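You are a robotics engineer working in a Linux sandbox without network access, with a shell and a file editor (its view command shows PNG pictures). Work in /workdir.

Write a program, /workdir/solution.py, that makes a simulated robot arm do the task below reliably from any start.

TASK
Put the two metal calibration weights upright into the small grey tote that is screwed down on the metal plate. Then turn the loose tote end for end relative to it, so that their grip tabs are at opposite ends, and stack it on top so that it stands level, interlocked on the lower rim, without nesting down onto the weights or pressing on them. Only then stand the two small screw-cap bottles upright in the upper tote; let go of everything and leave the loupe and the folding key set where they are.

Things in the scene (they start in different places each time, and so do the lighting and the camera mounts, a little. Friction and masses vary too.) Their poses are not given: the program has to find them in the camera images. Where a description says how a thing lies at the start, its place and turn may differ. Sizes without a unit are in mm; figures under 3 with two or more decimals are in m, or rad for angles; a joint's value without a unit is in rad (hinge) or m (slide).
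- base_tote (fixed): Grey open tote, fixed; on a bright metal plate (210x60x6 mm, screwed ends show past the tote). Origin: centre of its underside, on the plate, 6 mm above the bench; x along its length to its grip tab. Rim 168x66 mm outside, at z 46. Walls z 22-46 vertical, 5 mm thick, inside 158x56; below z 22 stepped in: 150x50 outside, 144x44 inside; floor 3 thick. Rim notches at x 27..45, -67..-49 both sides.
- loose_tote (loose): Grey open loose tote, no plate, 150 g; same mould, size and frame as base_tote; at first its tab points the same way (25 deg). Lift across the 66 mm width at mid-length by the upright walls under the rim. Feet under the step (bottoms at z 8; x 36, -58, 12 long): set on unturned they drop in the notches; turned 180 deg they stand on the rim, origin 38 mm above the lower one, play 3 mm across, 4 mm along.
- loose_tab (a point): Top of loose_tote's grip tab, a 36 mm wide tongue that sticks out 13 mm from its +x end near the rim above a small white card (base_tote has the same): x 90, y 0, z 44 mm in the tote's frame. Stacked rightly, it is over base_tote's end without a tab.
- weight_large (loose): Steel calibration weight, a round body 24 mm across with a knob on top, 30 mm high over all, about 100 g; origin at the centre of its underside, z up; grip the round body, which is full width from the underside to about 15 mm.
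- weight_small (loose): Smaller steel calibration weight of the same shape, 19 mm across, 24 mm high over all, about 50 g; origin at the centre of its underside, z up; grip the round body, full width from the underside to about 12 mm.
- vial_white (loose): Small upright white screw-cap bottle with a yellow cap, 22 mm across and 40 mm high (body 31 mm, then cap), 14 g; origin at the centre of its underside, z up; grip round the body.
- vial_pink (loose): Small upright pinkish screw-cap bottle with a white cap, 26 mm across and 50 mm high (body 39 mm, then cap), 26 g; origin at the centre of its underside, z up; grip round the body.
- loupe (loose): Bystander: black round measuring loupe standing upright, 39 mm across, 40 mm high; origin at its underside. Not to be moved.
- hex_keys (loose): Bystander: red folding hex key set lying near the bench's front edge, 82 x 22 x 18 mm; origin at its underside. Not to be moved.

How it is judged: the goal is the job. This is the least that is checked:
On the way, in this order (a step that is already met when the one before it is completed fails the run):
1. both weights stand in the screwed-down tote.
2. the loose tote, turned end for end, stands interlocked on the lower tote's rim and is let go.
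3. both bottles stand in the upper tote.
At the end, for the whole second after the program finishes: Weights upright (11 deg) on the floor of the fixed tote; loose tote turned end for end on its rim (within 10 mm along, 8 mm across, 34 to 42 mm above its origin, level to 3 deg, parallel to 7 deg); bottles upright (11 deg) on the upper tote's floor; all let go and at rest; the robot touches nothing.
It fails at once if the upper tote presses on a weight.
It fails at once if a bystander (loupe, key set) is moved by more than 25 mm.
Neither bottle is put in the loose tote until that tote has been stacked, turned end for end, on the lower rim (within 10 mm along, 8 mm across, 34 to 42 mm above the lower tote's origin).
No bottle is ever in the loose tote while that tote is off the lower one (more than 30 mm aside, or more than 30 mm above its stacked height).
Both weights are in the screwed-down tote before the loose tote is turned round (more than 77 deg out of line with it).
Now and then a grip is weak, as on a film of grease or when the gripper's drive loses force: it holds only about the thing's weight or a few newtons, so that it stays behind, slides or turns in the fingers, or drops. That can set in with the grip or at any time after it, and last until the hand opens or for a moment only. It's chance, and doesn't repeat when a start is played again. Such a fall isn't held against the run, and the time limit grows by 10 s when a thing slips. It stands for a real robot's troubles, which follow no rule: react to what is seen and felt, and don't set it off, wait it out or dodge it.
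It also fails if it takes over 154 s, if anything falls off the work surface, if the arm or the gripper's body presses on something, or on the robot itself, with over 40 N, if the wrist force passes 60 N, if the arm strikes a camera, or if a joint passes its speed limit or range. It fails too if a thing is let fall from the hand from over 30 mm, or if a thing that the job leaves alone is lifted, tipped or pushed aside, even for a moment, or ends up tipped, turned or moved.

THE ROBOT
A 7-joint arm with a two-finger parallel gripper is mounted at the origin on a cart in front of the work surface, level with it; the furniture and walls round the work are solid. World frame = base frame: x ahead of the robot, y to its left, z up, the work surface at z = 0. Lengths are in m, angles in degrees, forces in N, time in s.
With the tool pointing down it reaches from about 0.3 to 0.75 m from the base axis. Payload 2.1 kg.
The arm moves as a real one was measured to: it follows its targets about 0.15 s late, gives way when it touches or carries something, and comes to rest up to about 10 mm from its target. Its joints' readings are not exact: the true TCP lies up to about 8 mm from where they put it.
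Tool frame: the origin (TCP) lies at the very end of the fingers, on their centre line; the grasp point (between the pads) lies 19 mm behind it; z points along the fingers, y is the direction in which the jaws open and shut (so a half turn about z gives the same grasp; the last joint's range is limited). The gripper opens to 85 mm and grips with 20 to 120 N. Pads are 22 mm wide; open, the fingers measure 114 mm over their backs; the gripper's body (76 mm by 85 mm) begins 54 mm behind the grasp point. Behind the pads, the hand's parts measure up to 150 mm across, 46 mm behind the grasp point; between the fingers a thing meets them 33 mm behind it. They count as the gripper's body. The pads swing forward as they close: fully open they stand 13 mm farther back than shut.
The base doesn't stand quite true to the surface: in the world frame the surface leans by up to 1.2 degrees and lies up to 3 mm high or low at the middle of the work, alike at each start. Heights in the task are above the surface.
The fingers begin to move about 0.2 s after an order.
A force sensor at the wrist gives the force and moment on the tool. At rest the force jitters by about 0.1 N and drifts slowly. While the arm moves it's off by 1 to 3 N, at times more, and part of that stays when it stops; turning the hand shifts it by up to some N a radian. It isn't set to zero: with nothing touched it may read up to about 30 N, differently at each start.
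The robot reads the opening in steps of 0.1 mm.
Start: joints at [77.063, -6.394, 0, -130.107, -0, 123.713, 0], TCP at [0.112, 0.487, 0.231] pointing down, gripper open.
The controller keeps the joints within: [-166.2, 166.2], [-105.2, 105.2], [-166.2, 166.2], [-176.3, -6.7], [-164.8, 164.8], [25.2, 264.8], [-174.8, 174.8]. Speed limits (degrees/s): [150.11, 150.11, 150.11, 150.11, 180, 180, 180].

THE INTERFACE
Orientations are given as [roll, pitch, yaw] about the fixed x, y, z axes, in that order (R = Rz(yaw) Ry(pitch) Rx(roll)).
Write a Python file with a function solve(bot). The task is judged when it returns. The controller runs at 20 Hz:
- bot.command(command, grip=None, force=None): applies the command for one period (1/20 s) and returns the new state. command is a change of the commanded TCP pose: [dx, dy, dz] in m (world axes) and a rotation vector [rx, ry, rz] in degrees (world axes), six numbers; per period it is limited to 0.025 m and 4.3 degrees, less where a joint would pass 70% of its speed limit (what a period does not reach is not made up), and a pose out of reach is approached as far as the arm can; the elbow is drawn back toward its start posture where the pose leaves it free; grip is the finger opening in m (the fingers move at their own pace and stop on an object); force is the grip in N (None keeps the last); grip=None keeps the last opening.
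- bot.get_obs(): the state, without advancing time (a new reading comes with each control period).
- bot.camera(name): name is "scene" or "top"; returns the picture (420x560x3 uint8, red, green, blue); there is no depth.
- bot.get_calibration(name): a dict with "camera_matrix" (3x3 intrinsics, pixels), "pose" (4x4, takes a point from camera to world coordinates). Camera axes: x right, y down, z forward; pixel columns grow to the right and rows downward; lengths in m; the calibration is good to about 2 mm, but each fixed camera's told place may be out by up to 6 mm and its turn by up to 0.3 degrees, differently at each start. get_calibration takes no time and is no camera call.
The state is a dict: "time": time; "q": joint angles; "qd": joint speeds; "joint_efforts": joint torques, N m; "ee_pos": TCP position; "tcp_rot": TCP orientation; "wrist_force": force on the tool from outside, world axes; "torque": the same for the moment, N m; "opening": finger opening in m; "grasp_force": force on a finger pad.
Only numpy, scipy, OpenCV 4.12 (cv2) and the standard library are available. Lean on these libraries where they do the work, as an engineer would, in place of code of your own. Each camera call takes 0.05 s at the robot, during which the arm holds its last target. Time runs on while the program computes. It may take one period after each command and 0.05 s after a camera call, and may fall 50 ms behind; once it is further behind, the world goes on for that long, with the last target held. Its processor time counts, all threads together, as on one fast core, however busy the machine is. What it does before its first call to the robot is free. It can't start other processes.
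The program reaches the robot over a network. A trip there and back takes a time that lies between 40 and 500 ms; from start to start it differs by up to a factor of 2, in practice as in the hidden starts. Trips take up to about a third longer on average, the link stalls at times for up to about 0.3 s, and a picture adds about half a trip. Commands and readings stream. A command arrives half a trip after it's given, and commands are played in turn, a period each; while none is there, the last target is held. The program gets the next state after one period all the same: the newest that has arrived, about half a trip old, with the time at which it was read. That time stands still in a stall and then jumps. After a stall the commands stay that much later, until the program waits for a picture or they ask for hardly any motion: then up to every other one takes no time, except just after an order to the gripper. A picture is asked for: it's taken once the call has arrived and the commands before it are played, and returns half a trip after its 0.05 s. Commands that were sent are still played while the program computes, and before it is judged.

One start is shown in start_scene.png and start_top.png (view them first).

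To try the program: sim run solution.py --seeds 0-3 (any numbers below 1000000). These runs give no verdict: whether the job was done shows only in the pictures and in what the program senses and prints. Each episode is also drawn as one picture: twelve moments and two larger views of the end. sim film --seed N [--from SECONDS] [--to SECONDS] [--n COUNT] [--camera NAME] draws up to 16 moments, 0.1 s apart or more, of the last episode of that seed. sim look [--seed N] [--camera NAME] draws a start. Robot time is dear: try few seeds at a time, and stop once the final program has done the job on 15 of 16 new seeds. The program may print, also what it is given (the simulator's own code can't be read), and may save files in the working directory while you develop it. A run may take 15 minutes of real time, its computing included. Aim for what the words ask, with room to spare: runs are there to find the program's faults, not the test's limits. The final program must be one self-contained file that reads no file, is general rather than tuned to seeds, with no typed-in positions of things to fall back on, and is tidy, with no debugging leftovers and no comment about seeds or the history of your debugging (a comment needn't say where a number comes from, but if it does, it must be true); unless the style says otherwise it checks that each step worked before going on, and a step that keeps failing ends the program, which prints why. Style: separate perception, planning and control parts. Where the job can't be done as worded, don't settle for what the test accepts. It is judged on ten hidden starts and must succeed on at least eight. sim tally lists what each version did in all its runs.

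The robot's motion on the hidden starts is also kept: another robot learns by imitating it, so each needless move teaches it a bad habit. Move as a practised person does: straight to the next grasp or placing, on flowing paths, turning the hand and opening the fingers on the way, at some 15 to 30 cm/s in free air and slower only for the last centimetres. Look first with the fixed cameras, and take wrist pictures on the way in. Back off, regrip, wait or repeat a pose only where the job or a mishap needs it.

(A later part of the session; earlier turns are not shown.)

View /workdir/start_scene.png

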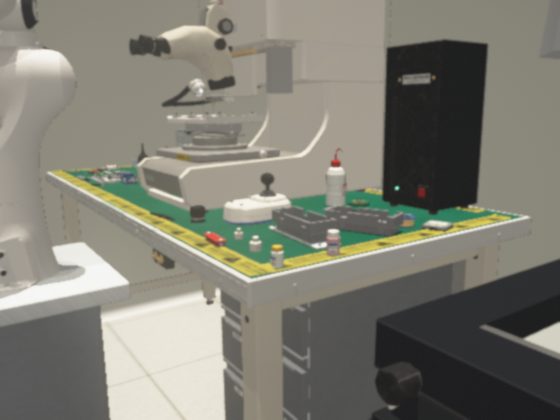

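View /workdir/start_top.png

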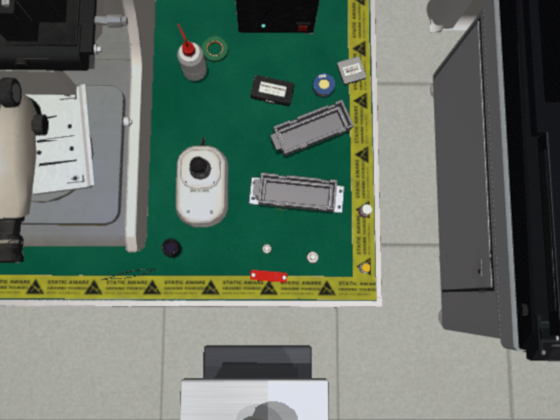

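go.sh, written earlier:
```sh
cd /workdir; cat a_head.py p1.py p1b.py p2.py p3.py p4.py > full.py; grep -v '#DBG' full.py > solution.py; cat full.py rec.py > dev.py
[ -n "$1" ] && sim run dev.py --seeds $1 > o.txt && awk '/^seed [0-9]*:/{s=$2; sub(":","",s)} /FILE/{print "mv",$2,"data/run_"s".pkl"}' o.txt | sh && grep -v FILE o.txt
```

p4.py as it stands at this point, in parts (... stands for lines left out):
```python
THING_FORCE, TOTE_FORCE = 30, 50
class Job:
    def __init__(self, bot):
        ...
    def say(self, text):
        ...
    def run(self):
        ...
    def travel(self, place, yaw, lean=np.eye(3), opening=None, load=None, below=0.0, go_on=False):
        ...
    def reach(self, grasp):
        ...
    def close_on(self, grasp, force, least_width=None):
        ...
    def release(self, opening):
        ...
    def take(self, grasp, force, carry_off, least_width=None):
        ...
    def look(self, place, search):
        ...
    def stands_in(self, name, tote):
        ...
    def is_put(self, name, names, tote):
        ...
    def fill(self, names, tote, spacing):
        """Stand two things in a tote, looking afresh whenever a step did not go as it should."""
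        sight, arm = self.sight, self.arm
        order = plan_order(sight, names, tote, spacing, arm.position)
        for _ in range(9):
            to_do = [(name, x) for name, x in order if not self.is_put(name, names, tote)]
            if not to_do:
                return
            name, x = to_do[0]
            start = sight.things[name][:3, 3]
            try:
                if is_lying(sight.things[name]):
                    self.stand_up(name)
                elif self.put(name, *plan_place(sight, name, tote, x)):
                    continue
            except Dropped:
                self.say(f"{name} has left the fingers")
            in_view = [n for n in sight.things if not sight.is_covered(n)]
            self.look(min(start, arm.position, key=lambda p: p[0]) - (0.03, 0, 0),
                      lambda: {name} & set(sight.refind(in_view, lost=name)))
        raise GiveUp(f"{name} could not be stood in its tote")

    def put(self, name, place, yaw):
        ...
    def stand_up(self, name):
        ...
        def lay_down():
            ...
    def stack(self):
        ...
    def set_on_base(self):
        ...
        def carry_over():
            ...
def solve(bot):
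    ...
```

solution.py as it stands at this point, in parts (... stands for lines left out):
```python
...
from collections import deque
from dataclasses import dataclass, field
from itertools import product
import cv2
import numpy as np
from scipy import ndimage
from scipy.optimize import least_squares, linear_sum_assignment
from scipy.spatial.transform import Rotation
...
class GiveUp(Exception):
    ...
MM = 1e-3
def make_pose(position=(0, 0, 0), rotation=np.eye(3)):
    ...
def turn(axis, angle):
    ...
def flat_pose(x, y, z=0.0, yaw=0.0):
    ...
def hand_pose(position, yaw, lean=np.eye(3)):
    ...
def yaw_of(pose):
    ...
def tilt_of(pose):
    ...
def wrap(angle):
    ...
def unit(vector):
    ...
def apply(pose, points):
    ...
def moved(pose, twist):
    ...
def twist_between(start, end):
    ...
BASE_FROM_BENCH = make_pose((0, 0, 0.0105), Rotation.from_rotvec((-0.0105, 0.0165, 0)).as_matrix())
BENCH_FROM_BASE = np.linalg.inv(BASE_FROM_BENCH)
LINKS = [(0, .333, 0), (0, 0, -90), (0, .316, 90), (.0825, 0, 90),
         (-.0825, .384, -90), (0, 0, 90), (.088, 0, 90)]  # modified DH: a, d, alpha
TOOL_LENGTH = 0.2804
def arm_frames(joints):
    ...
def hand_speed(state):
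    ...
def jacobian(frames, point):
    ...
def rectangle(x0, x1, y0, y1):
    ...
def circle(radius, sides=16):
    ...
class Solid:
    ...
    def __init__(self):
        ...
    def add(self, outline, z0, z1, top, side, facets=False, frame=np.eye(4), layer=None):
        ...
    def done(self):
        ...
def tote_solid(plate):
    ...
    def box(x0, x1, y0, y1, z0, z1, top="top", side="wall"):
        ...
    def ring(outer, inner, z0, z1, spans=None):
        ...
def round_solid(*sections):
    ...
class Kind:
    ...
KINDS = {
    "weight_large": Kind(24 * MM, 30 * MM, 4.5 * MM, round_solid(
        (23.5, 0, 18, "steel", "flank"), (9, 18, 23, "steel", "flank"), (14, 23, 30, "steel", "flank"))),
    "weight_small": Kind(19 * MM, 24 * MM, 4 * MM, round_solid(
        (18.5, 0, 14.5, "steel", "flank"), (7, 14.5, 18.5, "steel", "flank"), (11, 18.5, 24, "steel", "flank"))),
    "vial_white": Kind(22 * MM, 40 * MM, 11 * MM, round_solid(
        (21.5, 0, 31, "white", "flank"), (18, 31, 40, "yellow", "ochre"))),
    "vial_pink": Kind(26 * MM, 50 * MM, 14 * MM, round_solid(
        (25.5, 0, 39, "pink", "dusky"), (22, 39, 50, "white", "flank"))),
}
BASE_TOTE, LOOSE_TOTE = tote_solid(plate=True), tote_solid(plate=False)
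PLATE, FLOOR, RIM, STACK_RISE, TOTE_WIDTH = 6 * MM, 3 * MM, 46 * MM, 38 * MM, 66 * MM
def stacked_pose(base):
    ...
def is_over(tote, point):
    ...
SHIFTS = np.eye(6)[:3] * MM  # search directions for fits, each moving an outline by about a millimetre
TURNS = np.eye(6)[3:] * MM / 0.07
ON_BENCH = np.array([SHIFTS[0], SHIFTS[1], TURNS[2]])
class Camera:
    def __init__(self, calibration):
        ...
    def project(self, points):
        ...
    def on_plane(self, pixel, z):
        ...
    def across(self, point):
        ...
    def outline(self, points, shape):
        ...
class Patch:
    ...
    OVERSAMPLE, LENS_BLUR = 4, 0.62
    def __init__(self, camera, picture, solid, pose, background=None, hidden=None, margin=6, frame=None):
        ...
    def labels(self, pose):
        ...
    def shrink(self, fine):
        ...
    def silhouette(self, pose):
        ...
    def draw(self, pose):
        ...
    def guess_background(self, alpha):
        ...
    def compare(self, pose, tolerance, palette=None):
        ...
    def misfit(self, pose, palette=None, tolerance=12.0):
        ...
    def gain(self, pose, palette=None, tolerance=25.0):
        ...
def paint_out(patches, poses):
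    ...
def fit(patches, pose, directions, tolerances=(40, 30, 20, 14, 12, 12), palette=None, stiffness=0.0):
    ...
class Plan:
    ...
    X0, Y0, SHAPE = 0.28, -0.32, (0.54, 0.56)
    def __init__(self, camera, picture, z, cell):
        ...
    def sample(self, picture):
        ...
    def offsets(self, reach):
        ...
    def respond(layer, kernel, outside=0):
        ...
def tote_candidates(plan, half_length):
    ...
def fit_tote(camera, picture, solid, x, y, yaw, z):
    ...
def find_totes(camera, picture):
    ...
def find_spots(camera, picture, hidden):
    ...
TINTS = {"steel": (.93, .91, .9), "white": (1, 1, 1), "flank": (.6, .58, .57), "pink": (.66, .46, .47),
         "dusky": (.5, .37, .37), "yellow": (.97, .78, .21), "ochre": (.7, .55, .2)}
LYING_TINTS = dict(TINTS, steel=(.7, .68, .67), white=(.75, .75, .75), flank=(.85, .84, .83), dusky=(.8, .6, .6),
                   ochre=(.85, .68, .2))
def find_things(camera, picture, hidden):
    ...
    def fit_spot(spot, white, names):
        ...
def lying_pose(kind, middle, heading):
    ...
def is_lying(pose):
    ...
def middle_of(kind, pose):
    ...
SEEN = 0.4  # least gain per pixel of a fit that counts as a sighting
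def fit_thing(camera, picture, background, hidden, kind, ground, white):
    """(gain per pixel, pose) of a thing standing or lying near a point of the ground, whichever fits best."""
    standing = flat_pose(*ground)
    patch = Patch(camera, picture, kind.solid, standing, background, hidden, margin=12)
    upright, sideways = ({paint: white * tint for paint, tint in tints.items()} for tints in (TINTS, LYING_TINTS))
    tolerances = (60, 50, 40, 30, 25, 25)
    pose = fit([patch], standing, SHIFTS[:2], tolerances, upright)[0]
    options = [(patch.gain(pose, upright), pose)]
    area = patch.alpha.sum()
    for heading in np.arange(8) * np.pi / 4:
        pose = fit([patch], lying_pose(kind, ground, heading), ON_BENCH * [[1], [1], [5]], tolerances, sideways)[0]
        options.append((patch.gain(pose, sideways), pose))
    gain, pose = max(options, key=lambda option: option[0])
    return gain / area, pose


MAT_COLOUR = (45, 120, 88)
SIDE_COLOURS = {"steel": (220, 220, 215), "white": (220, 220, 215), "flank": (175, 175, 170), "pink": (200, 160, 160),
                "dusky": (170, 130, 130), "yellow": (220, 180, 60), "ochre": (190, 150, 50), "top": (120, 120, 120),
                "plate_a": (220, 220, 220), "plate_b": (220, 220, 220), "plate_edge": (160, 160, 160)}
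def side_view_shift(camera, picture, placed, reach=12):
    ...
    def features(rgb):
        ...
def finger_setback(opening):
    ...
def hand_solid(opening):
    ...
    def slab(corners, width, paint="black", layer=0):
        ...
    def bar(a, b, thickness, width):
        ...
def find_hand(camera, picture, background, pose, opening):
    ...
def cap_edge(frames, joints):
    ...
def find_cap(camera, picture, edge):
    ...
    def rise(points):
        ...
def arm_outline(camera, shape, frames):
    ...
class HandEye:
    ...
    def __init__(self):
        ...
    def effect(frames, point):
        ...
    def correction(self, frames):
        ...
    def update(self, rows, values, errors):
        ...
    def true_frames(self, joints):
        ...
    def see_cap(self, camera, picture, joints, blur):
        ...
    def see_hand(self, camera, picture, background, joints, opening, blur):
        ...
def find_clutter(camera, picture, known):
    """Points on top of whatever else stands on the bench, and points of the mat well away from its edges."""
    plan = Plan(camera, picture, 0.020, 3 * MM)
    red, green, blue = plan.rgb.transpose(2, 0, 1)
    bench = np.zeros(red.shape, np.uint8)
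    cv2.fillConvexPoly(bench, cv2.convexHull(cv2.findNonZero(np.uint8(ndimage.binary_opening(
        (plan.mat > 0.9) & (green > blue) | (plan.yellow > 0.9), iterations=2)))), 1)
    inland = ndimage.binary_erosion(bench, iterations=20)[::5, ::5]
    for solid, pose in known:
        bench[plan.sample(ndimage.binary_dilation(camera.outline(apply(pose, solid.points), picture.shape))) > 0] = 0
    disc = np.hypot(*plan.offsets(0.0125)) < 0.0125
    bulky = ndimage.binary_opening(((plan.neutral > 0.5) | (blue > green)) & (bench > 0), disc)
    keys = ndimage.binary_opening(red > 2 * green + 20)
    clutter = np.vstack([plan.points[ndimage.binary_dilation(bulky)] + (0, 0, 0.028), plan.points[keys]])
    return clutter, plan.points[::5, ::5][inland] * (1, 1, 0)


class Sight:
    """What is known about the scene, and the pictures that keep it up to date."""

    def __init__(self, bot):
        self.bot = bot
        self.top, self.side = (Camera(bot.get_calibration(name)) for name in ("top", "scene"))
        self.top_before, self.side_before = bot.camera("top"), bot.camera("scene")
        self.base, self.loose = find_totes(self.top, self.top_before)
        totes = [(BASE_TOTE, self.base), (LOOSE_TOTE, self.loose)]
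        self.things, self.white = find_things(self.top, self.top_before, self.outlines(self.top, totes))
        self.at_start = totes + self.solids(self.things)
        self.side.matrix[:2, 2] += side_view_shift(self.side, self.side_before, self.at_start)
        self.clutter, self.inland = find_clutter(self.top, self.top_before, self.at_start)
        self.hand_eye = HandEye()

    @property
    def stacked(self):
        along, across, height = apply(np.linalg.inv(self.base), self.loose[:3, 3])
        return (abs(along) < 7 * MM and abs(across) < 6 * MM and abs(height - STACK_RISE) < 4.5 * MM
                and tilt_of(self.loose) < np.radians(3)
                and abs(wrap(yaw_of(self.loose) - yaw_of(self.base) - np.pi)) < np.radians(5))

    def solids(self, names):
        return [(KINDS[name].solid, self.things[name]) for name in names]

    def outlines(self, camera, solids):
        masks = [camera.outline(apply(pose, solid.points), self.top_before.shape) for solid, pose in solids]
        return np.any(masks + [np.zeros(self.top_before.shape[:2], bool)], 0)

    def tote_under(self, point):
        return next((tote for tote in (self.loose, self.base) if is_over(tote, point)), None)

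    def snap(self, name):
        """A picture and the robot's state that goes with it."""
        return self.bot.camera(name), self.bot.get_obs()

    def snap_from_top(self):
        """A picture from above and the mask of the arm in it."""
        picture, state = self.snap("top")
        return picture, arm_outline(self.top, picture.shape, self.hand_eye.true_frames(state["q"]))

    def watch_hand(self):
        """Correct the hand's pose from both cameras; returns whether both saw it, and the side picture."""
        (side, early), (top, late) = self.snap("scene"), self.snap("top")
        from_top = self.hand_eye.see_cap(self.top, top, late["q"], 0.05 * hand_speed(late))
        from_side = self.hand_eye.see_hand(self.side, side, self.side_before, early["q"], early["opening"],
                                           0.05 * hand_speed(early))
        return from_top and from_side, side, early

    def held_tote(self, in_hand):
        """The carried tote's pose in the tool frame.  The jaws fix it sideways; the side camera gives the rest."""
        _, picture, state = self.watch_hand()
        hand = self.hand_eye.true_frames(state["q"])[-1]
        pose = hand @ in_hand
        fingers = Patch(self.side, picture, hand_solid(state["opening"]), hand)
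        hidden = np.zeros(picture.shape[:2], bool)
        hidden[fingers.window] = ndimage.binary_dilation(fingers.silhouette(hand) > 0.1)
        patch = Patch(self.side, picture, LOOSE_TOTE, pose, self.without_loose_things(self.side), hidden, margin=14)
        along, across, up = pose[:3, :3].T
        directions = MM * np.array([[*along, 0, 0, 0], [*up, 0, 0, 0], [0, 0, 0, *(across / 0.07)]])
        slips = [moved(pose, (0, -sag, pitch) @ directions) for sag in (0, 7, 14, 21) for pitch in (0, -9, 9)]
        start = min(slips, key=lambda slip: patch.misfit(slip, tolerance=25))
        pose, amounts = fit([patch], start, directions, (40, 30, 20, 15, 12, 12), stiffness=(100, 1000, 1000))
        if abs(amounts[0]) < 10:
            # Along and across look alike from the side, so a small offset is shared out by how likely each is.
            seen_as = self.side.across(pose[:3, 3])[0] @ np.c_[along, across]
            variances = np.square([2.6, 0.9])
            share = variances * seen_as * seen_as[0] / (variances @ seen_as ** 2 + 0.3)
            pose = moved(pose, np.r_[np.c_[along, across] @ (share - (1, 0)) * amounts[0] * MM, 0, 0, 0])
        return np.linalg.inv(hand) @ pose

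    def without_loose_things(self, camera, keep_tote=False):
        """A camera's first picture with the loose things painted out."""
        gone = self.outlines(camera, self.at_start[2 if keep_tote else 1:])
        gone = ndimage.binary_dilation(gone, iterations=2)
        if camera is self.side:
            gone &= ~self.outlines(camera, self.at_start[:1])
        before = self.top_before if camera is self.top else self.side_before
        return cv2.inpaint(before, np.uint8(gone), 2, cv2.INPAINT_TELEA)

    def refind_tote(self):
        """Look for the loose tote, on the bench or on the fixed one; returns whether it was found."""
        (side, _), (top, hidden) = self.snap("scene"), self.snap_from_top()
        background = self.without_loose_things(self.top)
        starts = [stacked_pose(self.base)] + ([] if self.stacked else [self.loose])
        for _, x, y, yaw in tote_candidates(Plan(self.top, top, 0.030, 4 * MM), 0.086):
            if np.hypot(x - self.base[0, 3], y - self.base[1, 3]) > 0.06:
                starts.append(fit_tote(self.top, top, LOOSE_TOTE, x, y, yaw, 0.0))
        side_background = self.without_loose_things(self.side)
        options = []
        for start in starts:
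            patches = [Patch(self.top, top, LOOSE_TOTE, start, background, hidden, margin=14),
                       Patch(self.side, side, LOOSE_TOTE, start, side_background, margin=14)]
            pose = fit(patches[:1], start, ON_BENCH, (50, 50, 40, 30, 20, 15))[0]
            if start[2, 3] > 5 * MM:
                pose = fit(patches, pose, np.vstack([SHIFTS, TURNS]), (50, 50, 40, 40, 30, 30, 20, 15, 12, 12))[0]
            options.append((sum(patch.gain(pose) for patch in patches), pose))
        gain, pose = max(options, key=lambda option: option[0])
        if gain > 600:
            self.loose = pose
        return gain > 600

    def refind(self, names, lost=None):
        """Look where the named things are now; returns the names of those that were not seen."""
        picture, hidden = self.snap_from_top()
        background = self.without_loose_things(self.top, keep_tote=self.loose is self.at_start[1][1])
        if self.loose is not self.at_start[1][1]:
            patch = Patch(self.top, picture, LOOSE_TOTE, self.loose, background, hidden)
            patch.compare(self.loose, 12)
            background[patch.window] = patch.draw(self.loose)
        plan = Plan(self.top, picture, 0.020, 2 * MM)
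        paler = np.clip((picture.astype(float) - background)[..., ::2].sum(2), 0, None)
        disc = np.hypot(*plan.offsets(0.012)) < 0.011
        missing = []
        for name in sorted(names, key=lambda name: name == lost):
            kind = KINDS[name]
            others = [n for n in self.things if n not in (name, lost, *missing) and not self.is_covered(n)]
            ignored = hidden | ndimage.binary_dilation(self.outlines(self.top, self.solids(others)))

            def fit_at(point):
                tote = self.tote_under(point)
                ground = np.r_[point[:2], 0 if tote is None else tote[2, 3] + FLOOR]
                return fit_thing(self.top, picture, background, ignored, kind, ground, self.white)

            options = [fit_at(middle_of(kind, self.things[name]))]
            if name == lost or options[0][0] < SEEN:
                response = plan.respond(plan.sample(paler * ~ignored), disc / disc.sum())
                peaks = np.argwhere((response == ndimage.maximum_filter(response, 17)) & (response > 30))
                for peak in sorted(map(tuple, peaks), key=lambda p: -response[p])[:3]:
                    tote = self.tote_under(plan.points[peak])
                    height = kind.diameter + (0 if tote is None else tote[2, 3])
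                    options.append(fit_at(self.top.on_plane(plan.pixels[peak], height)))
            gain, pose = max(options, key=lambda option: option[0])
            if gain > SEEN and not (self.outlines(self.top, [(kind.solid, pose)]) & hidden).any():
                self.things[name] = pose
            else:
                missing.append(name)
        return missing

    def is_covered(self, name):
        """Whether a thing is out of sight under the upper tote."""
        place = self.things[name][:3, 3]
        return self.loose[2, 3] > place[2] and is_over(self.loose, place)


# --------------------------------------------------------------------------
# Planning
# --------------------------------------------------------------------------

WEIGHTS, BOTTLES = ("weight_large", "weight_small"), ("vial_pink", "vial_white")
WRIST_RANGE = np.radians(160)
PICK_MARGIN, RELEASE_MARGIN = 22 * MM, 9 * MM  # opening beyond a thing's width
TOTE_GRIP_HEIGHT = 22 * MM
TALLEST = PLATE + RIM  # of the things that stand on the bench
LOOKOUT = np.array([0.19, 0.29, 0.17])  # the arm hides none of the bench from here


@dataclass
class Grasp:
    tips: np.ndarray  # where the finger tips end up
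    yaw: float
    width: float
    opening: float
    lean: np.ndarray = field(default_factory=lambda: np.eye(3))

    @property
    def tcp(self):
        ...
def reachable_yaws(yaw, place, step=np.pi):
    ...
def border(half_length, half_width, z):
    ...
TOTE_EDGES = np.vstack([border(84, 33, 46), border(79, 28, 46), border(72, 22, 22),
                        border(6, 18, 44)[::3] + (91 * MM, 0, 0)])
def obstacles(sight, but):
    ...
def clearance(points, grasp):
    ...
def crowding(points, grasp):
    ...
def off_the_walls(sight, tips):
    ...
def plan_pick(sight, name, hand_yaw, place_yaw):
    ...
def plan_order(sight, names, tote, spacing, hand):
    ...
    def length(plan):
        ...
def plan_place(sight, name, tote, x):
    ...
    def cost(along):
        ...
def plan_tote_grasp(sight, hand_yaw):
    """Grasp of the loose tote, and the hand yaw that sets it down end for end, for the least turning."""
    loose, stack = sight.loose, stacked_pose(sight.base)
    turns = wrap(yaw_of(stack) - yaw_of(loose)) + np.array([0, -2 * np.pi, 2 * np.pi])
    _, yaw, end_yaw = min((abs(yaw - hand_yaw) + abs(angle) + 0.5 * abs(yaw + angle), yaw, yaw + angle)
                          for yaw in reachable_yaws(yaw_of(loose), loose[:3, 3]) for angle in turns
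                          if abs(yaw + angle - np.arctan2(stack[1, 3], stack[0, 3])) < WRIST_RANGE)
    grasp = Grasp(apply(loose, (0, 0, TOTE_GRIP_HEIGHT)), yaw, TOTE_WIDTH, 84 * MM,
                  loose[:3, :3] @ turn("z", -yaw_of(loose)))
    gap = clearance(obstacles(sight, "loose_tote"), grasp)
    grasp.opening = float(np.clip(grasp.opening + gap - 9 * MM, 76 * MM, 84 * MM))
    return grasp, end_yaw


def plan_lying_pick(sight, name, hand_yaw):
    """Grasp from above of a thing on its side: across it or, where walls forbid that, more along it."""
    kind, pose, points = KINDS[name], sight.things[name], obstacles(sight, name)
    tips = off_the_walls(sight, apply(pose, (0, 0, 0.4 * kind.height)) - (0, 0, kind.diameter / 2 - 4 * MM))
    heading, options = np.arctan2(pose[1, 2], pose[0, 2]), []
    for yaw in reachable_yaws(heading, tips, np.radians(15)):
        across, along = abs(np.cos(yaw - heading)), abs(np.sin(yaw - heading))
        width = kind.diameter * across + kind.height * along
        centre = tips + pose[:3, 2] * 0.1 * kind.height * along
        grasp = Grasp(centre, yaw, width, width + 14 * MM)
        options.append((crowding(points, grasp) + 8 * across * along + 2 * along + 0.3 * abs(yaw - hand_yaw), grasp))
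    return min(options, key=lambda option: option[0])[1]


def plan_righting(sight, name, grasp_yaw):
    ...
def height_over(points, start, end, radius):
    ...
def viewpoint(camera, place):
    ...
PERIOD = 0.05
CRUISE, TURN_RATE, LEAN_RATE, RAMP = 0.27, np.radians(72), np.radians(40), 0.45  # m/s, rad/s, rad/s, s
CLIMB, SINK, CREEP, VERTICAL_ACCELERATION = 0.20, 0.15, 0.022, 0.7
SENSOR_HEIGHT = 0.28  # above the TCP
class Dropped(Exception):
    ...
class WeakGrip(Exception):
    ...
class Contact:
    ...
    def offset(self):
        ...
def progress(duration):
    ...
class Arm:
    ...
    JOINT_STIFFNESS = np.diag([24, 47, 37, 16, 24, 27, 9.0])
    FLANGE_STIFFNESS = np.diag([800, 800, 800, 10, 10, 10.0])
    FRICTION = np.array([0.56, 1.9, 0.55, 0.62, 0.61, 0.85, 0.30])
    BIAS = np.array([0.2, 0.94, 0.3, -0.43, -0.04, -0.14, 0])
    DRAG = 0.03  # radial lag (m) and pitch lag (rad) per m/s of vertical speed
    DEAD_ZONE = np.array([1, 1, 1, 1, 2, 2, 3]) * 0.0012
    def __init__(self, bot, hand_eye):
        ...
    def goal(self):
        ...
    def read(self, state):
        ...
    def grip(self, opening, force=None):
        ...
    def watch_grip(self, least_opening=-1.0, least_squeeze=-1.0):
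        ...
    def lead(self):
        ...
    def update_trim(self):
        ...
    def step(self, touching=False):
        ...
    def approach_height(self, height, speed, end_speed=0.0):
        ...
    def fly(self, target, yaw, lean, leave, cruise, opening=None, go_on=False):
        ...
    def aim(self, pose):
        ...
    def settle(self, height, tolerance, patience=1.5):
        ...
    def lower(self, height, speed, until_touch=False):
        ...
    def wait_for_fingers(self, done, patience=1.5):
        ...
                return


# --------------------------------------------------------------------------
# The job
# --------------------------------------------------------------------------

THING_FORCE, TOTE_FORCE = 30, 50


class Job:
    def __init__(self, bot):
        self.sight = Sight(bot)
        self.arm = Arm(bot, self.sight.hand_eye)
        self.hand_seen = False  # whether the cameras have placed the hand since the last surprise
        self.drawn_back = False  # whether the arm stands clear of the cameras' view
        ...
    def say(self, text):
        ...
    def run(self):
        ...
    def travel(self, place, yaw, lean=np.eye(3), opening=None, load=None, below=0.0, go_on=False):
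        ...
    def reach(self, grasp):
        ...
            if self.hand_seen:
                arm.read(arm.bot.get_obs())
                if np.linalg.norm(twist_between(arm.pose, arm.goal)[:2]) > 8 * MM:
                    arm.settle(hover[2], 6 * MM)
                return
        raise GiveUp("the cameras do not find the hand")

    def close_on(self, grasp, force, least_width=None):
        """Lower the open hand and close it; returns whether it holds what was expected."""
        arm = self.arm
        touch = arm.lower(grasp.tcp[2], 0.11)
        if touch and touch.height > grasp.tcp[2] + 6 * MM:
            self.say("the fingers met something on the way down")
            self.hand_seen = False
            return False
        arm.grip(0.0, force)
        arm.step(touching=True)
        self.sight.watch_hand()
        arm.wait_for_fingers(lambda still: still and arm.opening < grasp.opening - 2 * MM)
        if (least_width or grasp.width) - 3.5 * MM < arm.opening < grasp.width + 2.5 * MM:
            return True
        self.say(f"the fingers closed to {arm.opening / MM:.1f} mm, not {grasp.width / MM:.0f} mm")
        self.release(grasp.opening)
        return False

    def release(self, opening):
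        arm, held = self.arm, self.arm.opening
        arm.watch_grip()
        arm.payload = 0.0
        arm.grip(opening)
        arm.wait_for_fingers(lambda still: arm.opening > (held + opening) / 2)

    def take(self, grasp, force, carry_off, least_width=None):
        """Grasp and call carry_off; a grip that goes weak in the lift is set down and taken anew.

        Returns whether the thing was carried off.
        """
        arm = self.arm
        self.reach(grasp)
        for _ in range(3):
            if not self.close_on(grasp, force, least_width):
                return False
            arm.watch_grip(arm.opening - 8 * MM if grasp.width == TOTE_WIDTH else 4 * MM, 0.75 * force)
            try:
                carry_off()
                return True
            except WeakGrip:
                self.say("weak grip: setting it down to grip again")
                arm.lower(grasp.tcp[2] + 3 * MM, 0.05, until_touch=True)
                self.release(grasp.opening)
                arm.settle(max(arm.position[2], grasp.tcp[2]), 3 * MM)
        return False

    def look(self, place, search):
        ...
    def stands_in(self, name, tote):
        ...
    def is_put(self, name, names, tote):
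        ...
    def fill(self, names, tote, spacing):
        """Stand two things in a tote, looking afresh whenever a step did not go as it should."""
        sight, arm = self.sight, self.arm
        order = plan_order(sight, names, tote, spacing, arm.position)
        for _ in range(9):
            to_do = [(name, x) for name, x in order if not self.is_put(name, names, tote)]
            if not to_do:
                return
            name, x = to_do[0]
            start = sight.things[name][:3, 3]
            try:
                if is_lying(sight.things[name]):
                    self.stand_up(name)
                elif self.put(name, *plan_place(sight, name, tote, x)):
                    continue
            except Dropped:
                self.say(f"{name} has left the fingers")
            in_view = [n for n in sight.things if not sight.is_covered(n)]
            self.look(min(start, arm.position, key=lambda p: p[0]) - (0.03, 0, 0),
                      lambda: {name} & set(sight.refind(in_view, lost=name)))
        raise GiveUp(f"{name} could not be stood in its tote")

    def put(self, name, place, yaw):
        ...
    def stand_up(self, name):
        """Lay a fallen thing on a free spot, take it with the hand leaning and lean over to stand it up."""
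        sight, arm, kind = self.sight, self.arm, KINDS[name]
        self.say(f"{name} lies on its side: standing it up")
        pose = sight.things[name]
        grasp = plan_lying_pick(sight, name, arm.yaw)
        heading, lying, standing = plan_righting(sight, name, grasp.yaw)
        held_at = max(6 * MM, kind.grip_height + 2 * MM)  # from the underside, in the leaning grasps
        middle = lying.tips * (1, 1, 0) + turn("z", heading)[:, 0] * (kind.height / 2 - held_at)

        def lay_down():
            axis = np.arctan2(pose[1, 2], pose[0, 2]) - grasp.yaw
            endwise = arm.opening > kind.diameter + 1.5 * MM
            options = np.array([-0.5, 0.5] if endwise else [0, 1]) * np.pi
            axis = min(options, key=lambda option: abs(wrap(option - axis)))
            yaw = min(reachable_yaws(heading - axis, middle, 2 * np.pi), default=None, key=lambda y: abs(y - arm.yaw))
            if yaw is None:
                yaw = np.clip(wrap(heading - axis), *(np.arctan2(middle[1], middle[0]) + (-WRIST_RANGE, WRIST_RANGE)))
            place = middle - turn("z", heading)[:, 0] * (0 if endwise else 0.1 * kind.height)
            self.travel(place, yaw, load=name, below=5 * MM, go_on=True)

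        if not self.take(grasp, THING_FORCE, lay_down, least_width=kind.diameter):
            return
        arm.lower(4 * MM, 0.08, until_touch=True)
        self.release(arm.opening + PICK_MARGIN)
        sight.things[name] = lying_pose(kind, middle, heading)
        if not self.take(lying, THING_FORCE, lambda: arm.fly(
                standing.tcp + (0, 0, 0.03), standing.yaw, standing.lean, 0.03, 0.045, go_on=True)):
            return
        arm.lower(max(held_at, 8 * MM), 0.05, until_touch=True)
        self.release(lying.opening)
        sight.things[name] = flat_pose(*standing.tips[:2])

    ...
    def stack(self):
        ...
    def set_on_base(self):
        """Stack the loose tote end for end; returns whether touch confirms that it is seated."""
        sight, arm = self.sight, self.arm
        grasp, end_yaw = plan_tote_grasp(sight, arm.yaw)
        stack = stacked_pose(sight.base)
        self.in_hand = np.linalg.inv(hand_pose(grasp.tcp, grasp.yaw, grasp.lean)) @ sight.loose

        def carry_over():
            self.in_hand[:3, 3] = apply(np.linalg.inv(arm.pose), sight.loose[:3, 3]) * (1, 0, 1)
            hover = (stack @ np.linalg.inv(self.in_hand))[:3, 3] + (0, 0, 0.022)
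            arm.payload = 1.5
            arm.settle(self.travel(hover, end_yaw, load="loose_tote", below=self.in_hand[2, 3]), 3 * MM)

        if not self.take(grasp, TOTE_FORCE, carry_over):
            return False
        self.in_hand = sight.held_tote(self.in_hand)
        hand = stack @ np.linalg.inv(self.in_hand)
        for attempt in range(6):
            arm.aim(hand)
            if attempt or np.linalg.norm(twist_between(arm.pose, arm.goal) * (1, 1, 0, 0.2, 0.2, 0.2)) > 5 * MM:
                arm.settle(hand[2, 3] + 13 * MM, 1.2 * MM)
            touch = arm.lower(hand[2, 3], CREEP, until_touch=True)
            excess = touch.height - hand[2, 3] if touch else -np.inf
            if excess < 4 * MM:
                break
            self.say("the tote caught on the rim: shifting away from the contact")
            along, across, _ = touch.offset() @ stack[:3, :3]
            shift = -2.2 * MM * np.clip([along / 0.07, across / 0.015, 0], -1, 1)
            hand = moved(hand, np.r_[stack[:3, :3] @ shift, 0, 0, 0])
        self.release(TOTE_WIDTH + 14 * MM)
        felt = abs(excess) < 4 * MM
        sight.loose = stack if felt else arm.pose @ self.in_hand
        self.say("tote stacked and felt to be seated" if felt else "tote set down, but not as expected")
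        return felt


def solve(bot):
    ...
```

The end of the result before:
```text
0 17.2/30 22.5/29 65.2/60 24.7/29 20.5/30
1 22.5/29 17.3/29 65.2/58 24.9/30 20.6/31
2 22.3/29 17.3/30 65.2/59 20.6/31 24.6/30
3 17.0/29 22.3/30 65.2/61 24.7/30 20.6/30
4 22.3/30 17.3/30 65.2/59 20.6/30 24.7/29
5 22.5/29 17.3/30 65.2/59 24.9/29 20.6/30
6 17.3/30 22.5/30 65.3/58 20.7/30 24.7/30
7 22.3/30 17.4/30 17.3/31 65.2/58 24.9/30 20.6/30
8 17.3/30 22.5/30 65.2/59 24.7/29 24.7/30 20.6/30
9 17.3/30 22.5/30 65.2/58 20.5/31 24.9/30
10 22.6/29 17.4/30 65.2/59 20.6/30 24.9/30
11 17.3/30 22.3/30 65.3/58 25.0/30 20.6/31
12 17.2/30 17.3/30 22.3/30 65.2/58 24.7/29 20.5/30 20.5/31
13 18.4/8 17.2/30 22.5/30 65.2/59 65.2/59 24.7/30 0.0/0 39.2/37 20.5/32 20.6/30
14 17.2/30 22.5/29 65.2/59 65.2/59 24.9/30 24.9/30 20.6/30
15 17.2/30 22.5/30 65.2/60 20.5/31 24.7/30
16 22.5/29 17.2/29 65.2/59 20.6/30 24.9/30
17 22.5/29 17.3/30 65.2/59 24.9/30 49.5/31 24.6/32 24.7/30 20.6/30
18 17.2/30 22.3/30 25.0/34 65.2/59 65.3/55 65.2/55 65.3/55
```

```bash
cd /workdir && export OPENBLAS_NUM_THREADS=1; python3 - <<'E'
s=open('p1b.py').read()
a=s.index("    def refind(self, names");b=s.index("    def is_covered")
s=s[:a]+'''    def without_small_things(self, picture, hidden):
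        """What a picture from above would show without the weights and bottles."""
        untouched = self.loose is self.at_start[1][1]
        background = self.without_loose_things(self.top, keep_tote=untouched)
        if not untouched:
            patch = Patch(self.top, picture, LOOSE_TOTE, self.loose, background, hidden)
            patch.compare(self.loose, 12)
            background[patch.window] = patch.draw(self.loose)
        return background

    def newcomers(self, picture, background, ignored):
        """Rough places of the few small spots that are most clearly paler than the background."""
        plan = Plan(self.top, picture, 0.020, 2 * MM)
        paler = np.clip((picture.astype(float) - background)[..., ::2].sum(2), 0, None)
        disc = np.hypot(*plan.offsets(0.012)) < 0.011
        response = plan.respond(plan.sample(paler * ~ignored), disc / disc.sum())
        peaks = np.argwhere((response == ndimage.maximum_filter(response, 17)) & (response > 30))
        return [self.top.on_plane(plan.pixels[peak], self.ground(plan.points[peak])[2] + plan.z)
                for peak in sorted(map(tuple, peaks), key=lambda p: -response[p])[:3]]

    def refind(self, names, lost=None):
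        """Look where the named things are now; returns the names of those that were not seen.

        Each is sought where it was.  The lost one and those seen to be gone are then matched
        with whatever is new in the picture, the best fit first.
        """
        picture, hidden = self.snap_from_top()
        background = self.without_small_things(picture, hidden)
        astray = {lost} & set(names)

        def is_hidden(name, pose):
            return (self.outlines(self.top, [(KINDS[name].solid, pose)]) & hidden).any()

        def ignored(but):
            others = [name for name in self.things if name not in but and not self.is_covered(name)]
            return hidden | ndimage.binary_dilation(self.outlines(self.top, self.solids(others)))

        def fit_at(name, point, mask):
            gain, pose = fit_thing(self.top, picture, background, mask, KINDS[name], self.ground(point), self.white)
            print('  refind',name,round(gain),np.round(pose[:3,3],3),np.round(pose[:3,2],2))#DBG
            return 0 if is_hidden(name, pose) else gain, name, pose

        unseen = {name for name in names if name != lost and is_hidden(name, self.things[name])}
        for name in sorted(set(names) - unseen - astray):
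            gain, _, pose = fit_at(name, middle_of(KINDS[name], self.things[name]), ignored(astray | {name}))
            if gain:
                self.things[name] = pose
            else:
                astray.add(name)
        while astray:
            mask = ignored(astray)
            spots = self.newcomers(picture, background, mask)
            gain, name, pose = max((fit_at(name, spot, mask) for name in sorted(astray)
                                    for spot in [middle_of(KINDS[name], self.things[name]), *spots]),
                                   key=lambda option: option[0])
            if not gain:
                break
            self.things[name] = pose
            astray.remove(name)
        return unseen | astray

'''+s[b:]
s=s.replace('''    def snap(self, name):''','''    def ground(self, point):
        """The point of the bench, or of a tote's floor, under a point."""
        tote = self.tote_under(point)
        return np.r_[point[:2], 0 if tote is None else tote[2, 3] + FLOOR]

    def snap(self, name):''')
open('p1b.py','w').write(s)
s=open('p1.py').read()
s=s.replace('''    """(gain per pixel, pose) of a thing standing or lying near a point of the ground, whichever fits best."""''','''    """(gain, pose) of a thing standing or lying near a point of the ground; the gain is 0 if it is not there."""''')
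s=s.replace("    return gain / area, pose","    return gain if gain > SEEN * area else 0, pose")
open('p1.py','w').write(s)
s=open('p2.py').read()
s=s.replace('''    lean: np.ndarray = field(default_factory=lambda: np.eye(3))

''','''    lean: np.ndarray = field(default_factory=lambda: np.eye(3))
    tolerance: float = 1.5 * MM  # of the width; tight enough to tell the things apart

''')
s=s.replace("""loose[:3, :3] @ turn("z", -yaw_of(loose)))""","""loose[:3, :3] @ turn("z", -yaw_of(loose)), tolerance=3 * MM)""")
s=s.replace("grasp = Grasp(centre, yaw, width, width + 14 * MM)","grasp = Grasp(centre, yaw, width, width + 14 * MM, tolerance=width - kind.diameter + 3 * MM)")
open('p2.py','w').write(s)
s=open('p4.py').read()
s=s.replace("THING_FORCE, TOTE_FORCE = 30, 50\n","THING_FORCE, TOTE_FORCE = 30, 50\nPAD_GIVE = 1.3 * MM  # by which the opening reads less than the width of what is gripped\n")
s=s.replace(", least_width=None):","):").replace("self.close_on(grasp, force, least_width)","self.close_on(grasp, force)").replace("lay_down, least_width=kind.diameter)","lay_down)")
s=s.replace("if (least_width or grasp.width) - 3.5 * MM < arm.opening < grasp.width + 2.5 * MM:","if abs(arm.opening + PAD_GIVE - grasp.width) < grasp.tolerance:")
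s=s.replace("lambda: {name} & set(sight.refind(in_view, lost=name)))","lambda: {name} & sight.refind(in_view, lost=name))")
s=s.replace("""        for attempt in range(6):
            arm.aim(hand)
            if attempt or np.linalg.norm(twist_between(arm.pose, arm.goal) * (1, 1, 0, 0.2, 0.2, 0.2)) > 5 * MM:
                arm.settle(hand[2, 3] + 13 * MM, 1.2 * MM)
""","""        arm.aim(hand)
        if np.linalg.norm(twist_between(arm.pose, arm.goal) * (1, 1, 0, 0.2, 0.2, 0.2)) > 5 * MM:
            arm.settle(hand[2, 3] + 13 * MM, 1.2 * MM)
        for tries_left in reversed(range(5)):
""")
s=s.replace("""            if excess < 4 * MM:
                break
""","""            if excess < 4 * MM or not tries_left:
                break
""")
s=s.replace("""            hand = moved(hand, np.r_[stack[:3, :3] @ shift, 0, 0, 0])
""","""            hand = moved(hand, np.r_[stack[:3, :3] @ shift, 0, 0, 0])
            arm.aim(hand)
            arm.settle(touch.height + 8 * MM, 1.2 * MM)
""")
open('p4.py','w').write(s)
E
bash go.sh; awk 'length>120' solution.py
cat > rf.py <<'E'
import pickle,sys,time,numpy as np
from full import *
sd=int(sys.argv[1]);L=pickle.load(open(f'data/run_{sd}.pkl','rb'))
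P=L['pics']
class B:
    i=None
    def camera(s,n): return next(p for p in P if p[0]==n)[1] if s.i is None else P[s.i][1]
    def get_obs(s): return P[s.i][2]
    def get_calibration(s,n): return L['cal'][n]
b=B();S=Sight(b);S.hand_eye.state=L['state']
print([(i,p[0],round(p[2]['time'],1)) for i,p in enumerate(P)])
S.things['weight_small']=flat_pose(.701,-.02,.009)
for i,p in enumerate(P):
    if p[0]=='top' and 14.3<p[2]['time']<21:
        b.i=i;t=time.time();print(i,S.refind(list(S.things),lost='weight_large'),time.time()-t)
E
python3 rf.py 18
```

```text
[(0, 'top', 0.1), (1, 'scene', 0.3), (2, 'scene', 5.1), (3, 'top', 5.3), (4, 'scene', 6.5), (5, 'top', 6.7), (6, 'scene', 12.9), (7, 'top', 13.1), (8, 'top', 16.3), (9, 'top', 19.0), (10, 'scene', 22.6), (11, 'top', 22.7), (12, 'scene', 28.7), (13, 'top', 28.9), (14, 'scene', 31.8), (15, 'top', 32.1), (16, 'scene', 41.5), (17, 'top', 41.7), (18, 'top', 42.4), (19, 'scene', 45.0), (20, 'top', 45.2), (21, 'scene', 46.5), (22, 'top', 46.7), (23, 'scene', 58.0), (24, 'top', 58.2), (25, 'top', 59.2), (26, 'scene', 61.8), (27, 'top', 62.0), (28, 'scene', 63.4), (29, 'top', 63.6), (30, 'scene', 72.3), (31, 'top', 72.5), (32, 'top', 73.1), (33, 'scene', 75.7), (34, 'top', 75.8), (35, 'scene', 77.5), (36, 'top', 77.7), (37, 'scene', 84.7), (38, 'top', 84.9), (39, 'top', 85.7)]
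   fit [0.524 0.029 0.   ] [ 2.48 -0.67 -0.76 -0.99 -1.   -1.03 -1.08 -1.   -0.84]
  refind vial_white 238 [0.524 0.029 0.   ] [0. 0. 1.]
   fit [ 0.701 -0.02   0.009] [1.   0.5  0.54 0.56 0.53 0.46 0.55 0.53 0.55]
  refind weight_small 66 [ 0.701 -0.02   0.009] [0. 0. 1.]
   fit [ 0.583 -0.058  0.   ] [-0.06  1.03 -0.09 -1.12 -1.21 -1.12 -1.62 -0.08  1.02]
  refind weight_large 104 [ 0.558 -0.049  0.012] [ 0.98 -0.19  0.  ]
   fit [ 0.564 -0.05   0.   ] [2.69 1.95 2.01 1.8  2.87 3.02 1.88 1.89 2.01]
  refind weight_large 305 [ 0.574 -0.051  0.012] [-0.97  0.23  0.  ]
8 {'vial_pink'} 0.3713047504425049
   fit [ 0.438 -0.083  0.   ] [ 3.   -1.07 -1.17 -1.13 -1.16 -1.18 -1.2  -1.16 -1.1 ]
  refind vial_pink 385 [ 0.438 -0.083  0.   ] [0. 0. 1.]
   fit [0.524 0.029 0.   ] [ 2.51 -0.67 -0.75 -0.98 -1.01 -1.01 -1.06 -0.96 -0.86]
  refind vial_white 241 [0.524 0.029 0.   ] [0. 0. 1.]
   fit [ 0.701 -0.02   0.009] [1.03 0.53 0.54 0.59 0.55 0.48 0.56 0.57 0.56]
  refind weight_small 68 [ 0.7   -0.02   0.009] [0. 0. 1.]
   fit [ 0.559 -0.047  0.   ] [2.69 1.92 1.76 1.9  3.03 3.05 1.81 1.56 2.05]
  refind weight_large 307 [ 0.574 -0.051  0.012] [-0.97  0.25  0.  ]
   fit [ 0.564 -0.048  0.   ] [2.69 1.97 2.02 1.94 2.88 3.03 1.78 1.84 2.03]
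  refind weight_large 306 [ 0.574 -0.051  0.012] [-0.97  0.24  0.  ]
9 set() 0.5138754844665527
```

```bash
cd /workdir && python3 - <<'E'
s=open('p4.py').read()
s=s.replace("""spacing, arm.position)
        for _ in range(9):""","""spacing, arm.position)
        fallen = set()  # touch cannot tell whether these stand, so they are looked at once they are put
        for _ in range(9):""")
s=s.replace("elif self.put(name, *plan_place(sight, name, tote, x)):","elif self.put(name, *plan_place(sight, name, tote, x)) and name not in fallen:")
s=s.replace("""sight.refind(in_view, lost=name))
""","""sight.refind(in_view, lost=name))
            if np.linalg.norm(sight.things[name][:3, 3] - start) > 10 * MM:
                fallen.add(name)
""")
open('p4.py','w').write(s)
E
echo "{18:(1,'lift'),19:(0,'mid')}" > fault.txt; bash go.sh 18-19 | grep -v -e surprise -e ' at \[' -e printed
```

```text
seed 18: ran (48.63 s, 2.01 s of it while the program computed)
  peaks (forces smoothed over 0.04 s; joint_speed as a share of its limit): {'wrist_N': 7.39, 'joint_speed': 0.44}
    6.8 grip 0.0172 30 [ 1.6  0.4 -0.8]
    9.9 put -1.2 [-0.6  0.1 -1.3]
     10.3 s  weight_small set down and felt on the floor
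    13.2 grip 0.0223 30 [ 1.1 -0.2 -1.2]
    INJECT (1, 'lift') 13.3583
     14.2 s  weight_large has left the fingers
       fit [0.524 0.029 0.   ] [ 2.48 -0.67 -0.79 -0.99 -1.03 -1.02 -1.09 -1.   -0.85]
      refind vial_white 239 [0.524 0.029 0.   ] [0. 0. 1.]
       fit [ 0.703 -0.021  0.009] [0.96 0.46 0.5  0.53 0.48 0.42 0.52 0.52 0.52]
      refind weight_small 63 [ 0.701 -0.02   0.009] [0. 0. 1.]
       fit [ 0.583 -0.058  0.   ] [2.79 1.46 1.77 1.84 1.68 1.76 1.7  1.81 1.71]
      refind weight_large 281 [ 0.587 -0.057  0.   ] [0. 0. 1.]
       fit [ 0.586 -0.058  0.   ] [2.77 1.73 1.83 1.84 1.69 1.71 1.73 1.83 1.81]
      refind weight_large 280 [ 0.587 -0.057  0.   ] [0. 0. 1.]
    19.1 grip 0.0223 31 [-0.3 -1.1 -2.4]
    22.1 put -2.7 [-0.6 -0.8 -2.7]
     22.5 s  weight_large set down and felt on the floor
    25.1 grip 0.0652 59 [ 3.1 -1.6  0.6]
    held [-1.8  0.8 -0. ] [0. 0. 0. 0. 0. 0.]
    share [-1.2 -0.2]
    29.7 stack -0.8 [ 0.5  0.1 -0.8  1.  -1.5 -0.4] [-31. -24.   0.]
     30.1 s  tote stacked and felt to be seated
    33.6 grip 0.0247 30 [ 1.8 -0.3 -0.7]
    36.8 put -1.6 [ 0.4  0.3 -1.6]
     37.2 s  vial_pink set down and felt on the floor
    40.4 grip 0.0206 30 [ 1.7 -0.7 -1. ]
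    43.6 put -1.7 [ 0.4 -1.3 -1.8]
     44.0 s  vial_white set down and felt on the floor
       fit [ 0.702 -0.024  0.047] [ 1.34  0.04  0.12 -0.46 -0.52 -0.49 -0.44 -0.48 -0.26]
      refind vial_pink 227 [ 0.7   -0.023  0.047] [0. 0. 1.]
       fit [0.712 0.041 0.047] [ 0.75 -0.62 -0.5  -1.12 -1.26 -1.32 -1.19 -0.98 -0.56]
      refind vial_white 88 [0.712 0.04  0.047] [0. 0. 1.]
       tote 2194 [-0.   1.1 -0.1  4.2 -0.6 -3.1]
       tote -1181 [ -133.     -9.    -44.     -0.     -0.  -2398.2]
     45.7 s  done: the stack and both bottles are seen in place
seed 19: ran (107.02 s, 7.52 s of it while the program computed)
  peaks (forces smoothed over 0.04 s; joint_speed as a share of its limit): {'wrist_N': 37.63, 'joint_speed': 0.39}
    6.3 grip 0.0172 30 [ 1.3  0.4 -1. ]
    INJECT (0, 'mid') 6.9333
      7.6 s  weight_small has left the fingers
       fit [ 0.465 -0.018  0.   ] [ 2.77 -1.12 -1.26 -1.24 -1.28 -1.25 -1.29 -1.23 -1.2 ]
      refind vial_pink 356 [ 0.464 -0.018  0.   ] [0. 0. 1.]
       fit [ 0.431 -0.076  0.   ] [ 2.64 -1.08 -1.11 -1.2  -1.21 -1.26 -1.19 -1.19 -1.1 ]
      refind vial_white 234 [ 0.431 -0.076  0.   ] [0. 0. 1.]
       fit [ 0.366 -0.218  0.   ] [1.78 1.1  1.11 1.11 1.04 1.05 1.05 1.06 1.1 ]
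      refind weight_large 184 [ 0.366 -0.218  0.   ] [0. 0. 1.]
       fit [0.43  0.061 0.   ] [-3.09 -3.73 -3.8  -3.74 -3.61 -3.74 -3.81 -3.74 -3.65]
      refind weight_small 0 [0.43  0.061 0.   ] [0. 0. 1.]
       fit [0.564 0.056 0.   ] [2.54 1.79 1.79 1.88 2.85 2.87 1.68 1.88 1.96]
      refind weight_small 182 [0.574 0.055 0.01 ] [-0.95  0.32  0.  ]
      9.9 s  weight_small lies on its side: standing it up
    14.2 grip 0.0237 30 [ 0.5 -0.4 -2.4]
     21.1 s  the fingers met something on the way down
       fit [ 0.464 -0.018  0.   ] [ 2.76 -1.13 -1.26 -1.28 -1.27 -1.25 -1.32 -1.23 -1.18]
      refind vial_pink 354 [ 0.464 -0.018  0.   ] [0. 0. 1.]
       fit [ 0.431 -0.076  0.   ] [ 2.56 -1.17 -1.17 -1.32 -1.26 -1.36 -1.26 -1.24 -1.16]
      refind vial_white 228 [ 0.431 -0.076  0.   ] [0. 0. 1.]
       fit [ 0.366 -0.218  0.   ] [1.73 1.06 1.07 1.06 0.97 0.99 1.02 1.01 1.02]
      refind weight_large 179 [ 0.366 -0.218  0.   ] [0. 0. 1.]
       fit [0.58  0.016 0.   ] [2.52 1.83 1.84 2.85 2.6  1.71 1.8  1.74 1.93]
      refind weight_small 180 [0.579 0.007 0.01 ] [-0.06  1.    0.  ]
       fit [0.576 0.016 0.   ] [2.52 1.69 1.86 2.85 2.22 1.7  1.88 1.66 1.87]
      refind weight_small 180 [0.579 0.007 0.01 ] [-0.07  1.    0.  ]
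     23.3 s  weight_small lies on its side: standing it up
    28.3 grip 0.0173 30 [ 0.4  0.1 -0.7]
     33.4 s  the fingers met something on the way down
       fit [ 0.431 -0.076  0.   ] [ 2.59 -1.09 -1.1  -1.21 -1.24 -1.3  -1.17 -1.19 -1.06]
      refind vial_white 230 [ 0.432 -0.076  0.   ] [0. 0. 1.]
       fit [ 0.366 -0.218  0.   ] [1.73 1.07 1.05 1.06 1.   1.   1.   1.   1.05]
      refind weight_large 179 [ 0.366 -0.218  0.   ] [0. 0. 1.]
       fit [0.58  0.016 0.   ] [2.33 1.68 2.06 2.79 2.74 1.54 1.74 1.51 1.78]
      refind weight_small 177 [0.581 0.004 0.01 ] [-0.07  1.    0.  ]
       fit [0.578 0.014 0.   ] [2.34 1.63 2.02 2.81 2.32 1.57 1.71 1.53 1.77]
      refind weight_small 177 [0.581 0.004 0.01 ] [-0.1   0.99  0.  ]
     35.3 s  weight_small lies on its side: standing it up
    39.7 grip 0.0173 30 [ 0.4  0.1 -0.7]
     44.8 s  the fingers met something on the way down
       fit [ 0.432 -0.076  0.   ] [ 2.58 -1.09 -1.1  -1.23 -1.18 -1.29 -1.19 -1.22 -1.09]
      refind vial_white 229 [ 0.431 -0.076  0.   ] [0. 0. 1.]
       fit [ 0.366 -0.218  0.   ] [1.73 1.06 1.06 1.07 0.98 0.99 1.01 1.   1.02]
      refind weight_large 179 [ 0.366 -0.218  0.   ] [0. 0. 1.]
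       fit [0.58  0.016 0.   ] [2.35 1.7  2.21 2.87 2.75 1.59 1.74 1.57 1.85]
      refind weight_small 180 [0.581 0.004 0.01 ] [-0.07  1.    0.  ]
       fit [0.578 0.014 0.   ] [2.35 1.61 1.86 2.87 2.17 1.59 1.65 1.56 1.86]
      refind weight_small 180 [0.581 0.004 0.01 ] [-0.06  1.    0.  ]
     46.8 s  weight_small lies on its side: standing it up
    51.1 grip 0.0173 30 [ 0.6  0.1 -0.5]
     56.9 s  the fingers met something on the way down
       fit [ 0.431 -0.076  0.   ] [ 2.58 -1.11 -1.13 -1.2  -1.2  -1.27 -1.13 -1.21 -1.09]
      refind vial_white 229 [ 0.431 -0.076  0.   ] [0. 0. 1.]
       fit [ 0.366 -0.218  0.   ] [1.74 1.06 1.06 1.07 0.98 1.01 1.   1.02 1.04]
      refind weight_large 179 [ 0.366 -0.218  0.   ] [0. 0. 1.]
       fit [0.58  0.016 0.   ] [2.28 1.58 2.25 2.76 2.7  1.5  1.67 1.55 1.77]
      refind weight_small 174 [0.581 0.004 0.01 ] [-0.07  1.    0.  ]
       fit [0.578 0.014 0.   ] [2.29 1.55 1.88 2.77 2.32 1.51 1.63 1.51 1.74]
      refind weight_small 174 [0.581 0.004 0.01 ] [-0.08  1.    0.  ]
     59.0 s  weight_small lies on its side: standing it up
    63.6 grip 0.0173 30 [ 0.5  0.  -0.6]
     68.6 s  the fingers met something on the way down
       fit [ 0.431 -0.076  0.   ] [ 2.59 -1.09 -1.14 -1.23 -1.24 -1.29 -1.22 -1.23 -1.12]
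      refind vial_white 230 [ 0.431 -0.076  0.   ] [0. 0. 1.]
       fit [ 0.366 -0.218  0.   ] [1.74 1.06 1.08 1.07 0.98 0.99 1.03 1.01 1.03]
      refind weight_large 179 [ 0.366 -0.218  0.   ] [0. 0. 1.]
       fit [0.58  0.016 0.   ] [2.35 1.67 2.09 2.85 2.76 1.57 1.74 1.63 1.81]
      refind weight_small 179 [0.581 0.004 0.01 ] [-0.07  1.    0.  ]
       fit [0.578 0.014 0.   ] [2.35 1.63 1.94 2.85 2.36 1.58 1.66 1.55 1.81]
      refind weight_small 179 [0.581 0.004 0.01 ] [-0.08  1.    0.  ]
     70.5 s  weight_small lies on its side: standing it up
    75.3 grip 0.0173 30 [ 0.3  0.1 -0.4]
     80.4 s  the fingers met something on the way down
       fit [ 0.431 -0.076  0.   ] [ 2.6  -1.09 -1.11 -1.2  -1.23 -1.3  -1.18 -1.19 -1.1 ]
      refind vial_white 231 [ 0.431 -0.076  0.   ] [0. 0. 1.]
       fit [ 0.366 -0.218  0.   ] [1.74 1.06 1.07 1.07 0.99 0.99 1.02 1.01 1.05]
      refind weight_large 180 [ 0.366 -0.218  0.   ] [0. 0. 1.]
       fit [0.58  0.016 0.   ] [2.33 1.67 2.2  2.83 2.75 1.54 1.72 1.58 1.81]
      refind weight_small 177 [0.581 0.004 0.01 ] [-0.06  1.    0.  ]
       fit [0.578 0.014 0.   ] [2.33 1.58 1.88 2.8  2.24 1.56 1.65 1.5  1.8 ]
      refind weight_small 176 [0.581 0.004 0.01 ] [-0.06  1.    0.  ]
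     82.4 s  weight_small lies on its side: standing it up
    86.5 grip 0.0173 30 [ 0.6  0.2 -0.5]
     91.6 s  the fingers met something on the way down
       fit [ 0.431 -0.076  0.   ] [ 2.61 -1.11 -1.14 -1.23 -1.21 -1.3  -1.2  -1.23 -1.11]
      refind vial_white 231 [ 0.431 -0.076  0.   ] [0. 0. 1.]
       fit [ 0.366 -0.218  0.   ] [1.74 1.06 1.06 1.08 0.98 1.   1.   1.03 1.03]
      refind weight_large 180 [ 0.366 -0.218  0.   ] [0. 0. 1.]
       fit [0.58  0.016 0.   ] [2.32 1.65 2.35 2.81 2.72 1.53 1.67 1.51 1.74]
      refind weight_small 177 [0.581 0.004 0.01 ] [-0.06  1.    0.  ]
       fit [0.578 0.014 0.   ] [2.3  1.58 1.85 2.77 2.15 1.52 1.63 1.48 1.76]
      refind weight_small 175 [0.581 0.004 0.01 ] [-0.07  1.    0.  ]
     93.7 s  weight_small lies on its side: standing it up
    98.2 grip 0.0173 30 [ 0.4  0.1 -0.5]
    103.2 s  the fingers met something on the way down
       fit [ 0.431 -0.076  0.   ] [ 2.58 -1.07 -1.08 -1.27 -1.23 -1.27 -1.18 -1.23 -1.09]
      refind vial_white 230 [ 0.431 -0.076  0.   ] [0. 0. 1.]
       fit [ 0.366 -0.218  0.   ] [1.73 1.06 1.07 1.07 1.   1.   1.01 1.   1.03]
      refind weight_large 179 [ 0.366 -0.218  0.   ] [0. 0. 1.]
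       fit [0.58  0.016 0.   ] [2.31 1.64 2.35 2.78 2.72 1.52 1.67 1.48 1.74]
      refind weight_small 174 [0.581 0.004 0.01 ] [-0.07  1.    0.  ]
       fit [0.578 0.014 0.   ] [2.31 1.58 1.9  2.8  2.19 1.54 1.65 1.47 1.78]
      refind weight_small 176 [0.581 0.004 0.01 ] [-0.06  1.    0.  ]
    Stopped: weight_small could not be stood in its tote
seed 18 drawn, picture: /workdir/pics/film_70_18.png
seed 19 drawn, picture: /workdir/pics/film_70_19.png
2 run
```

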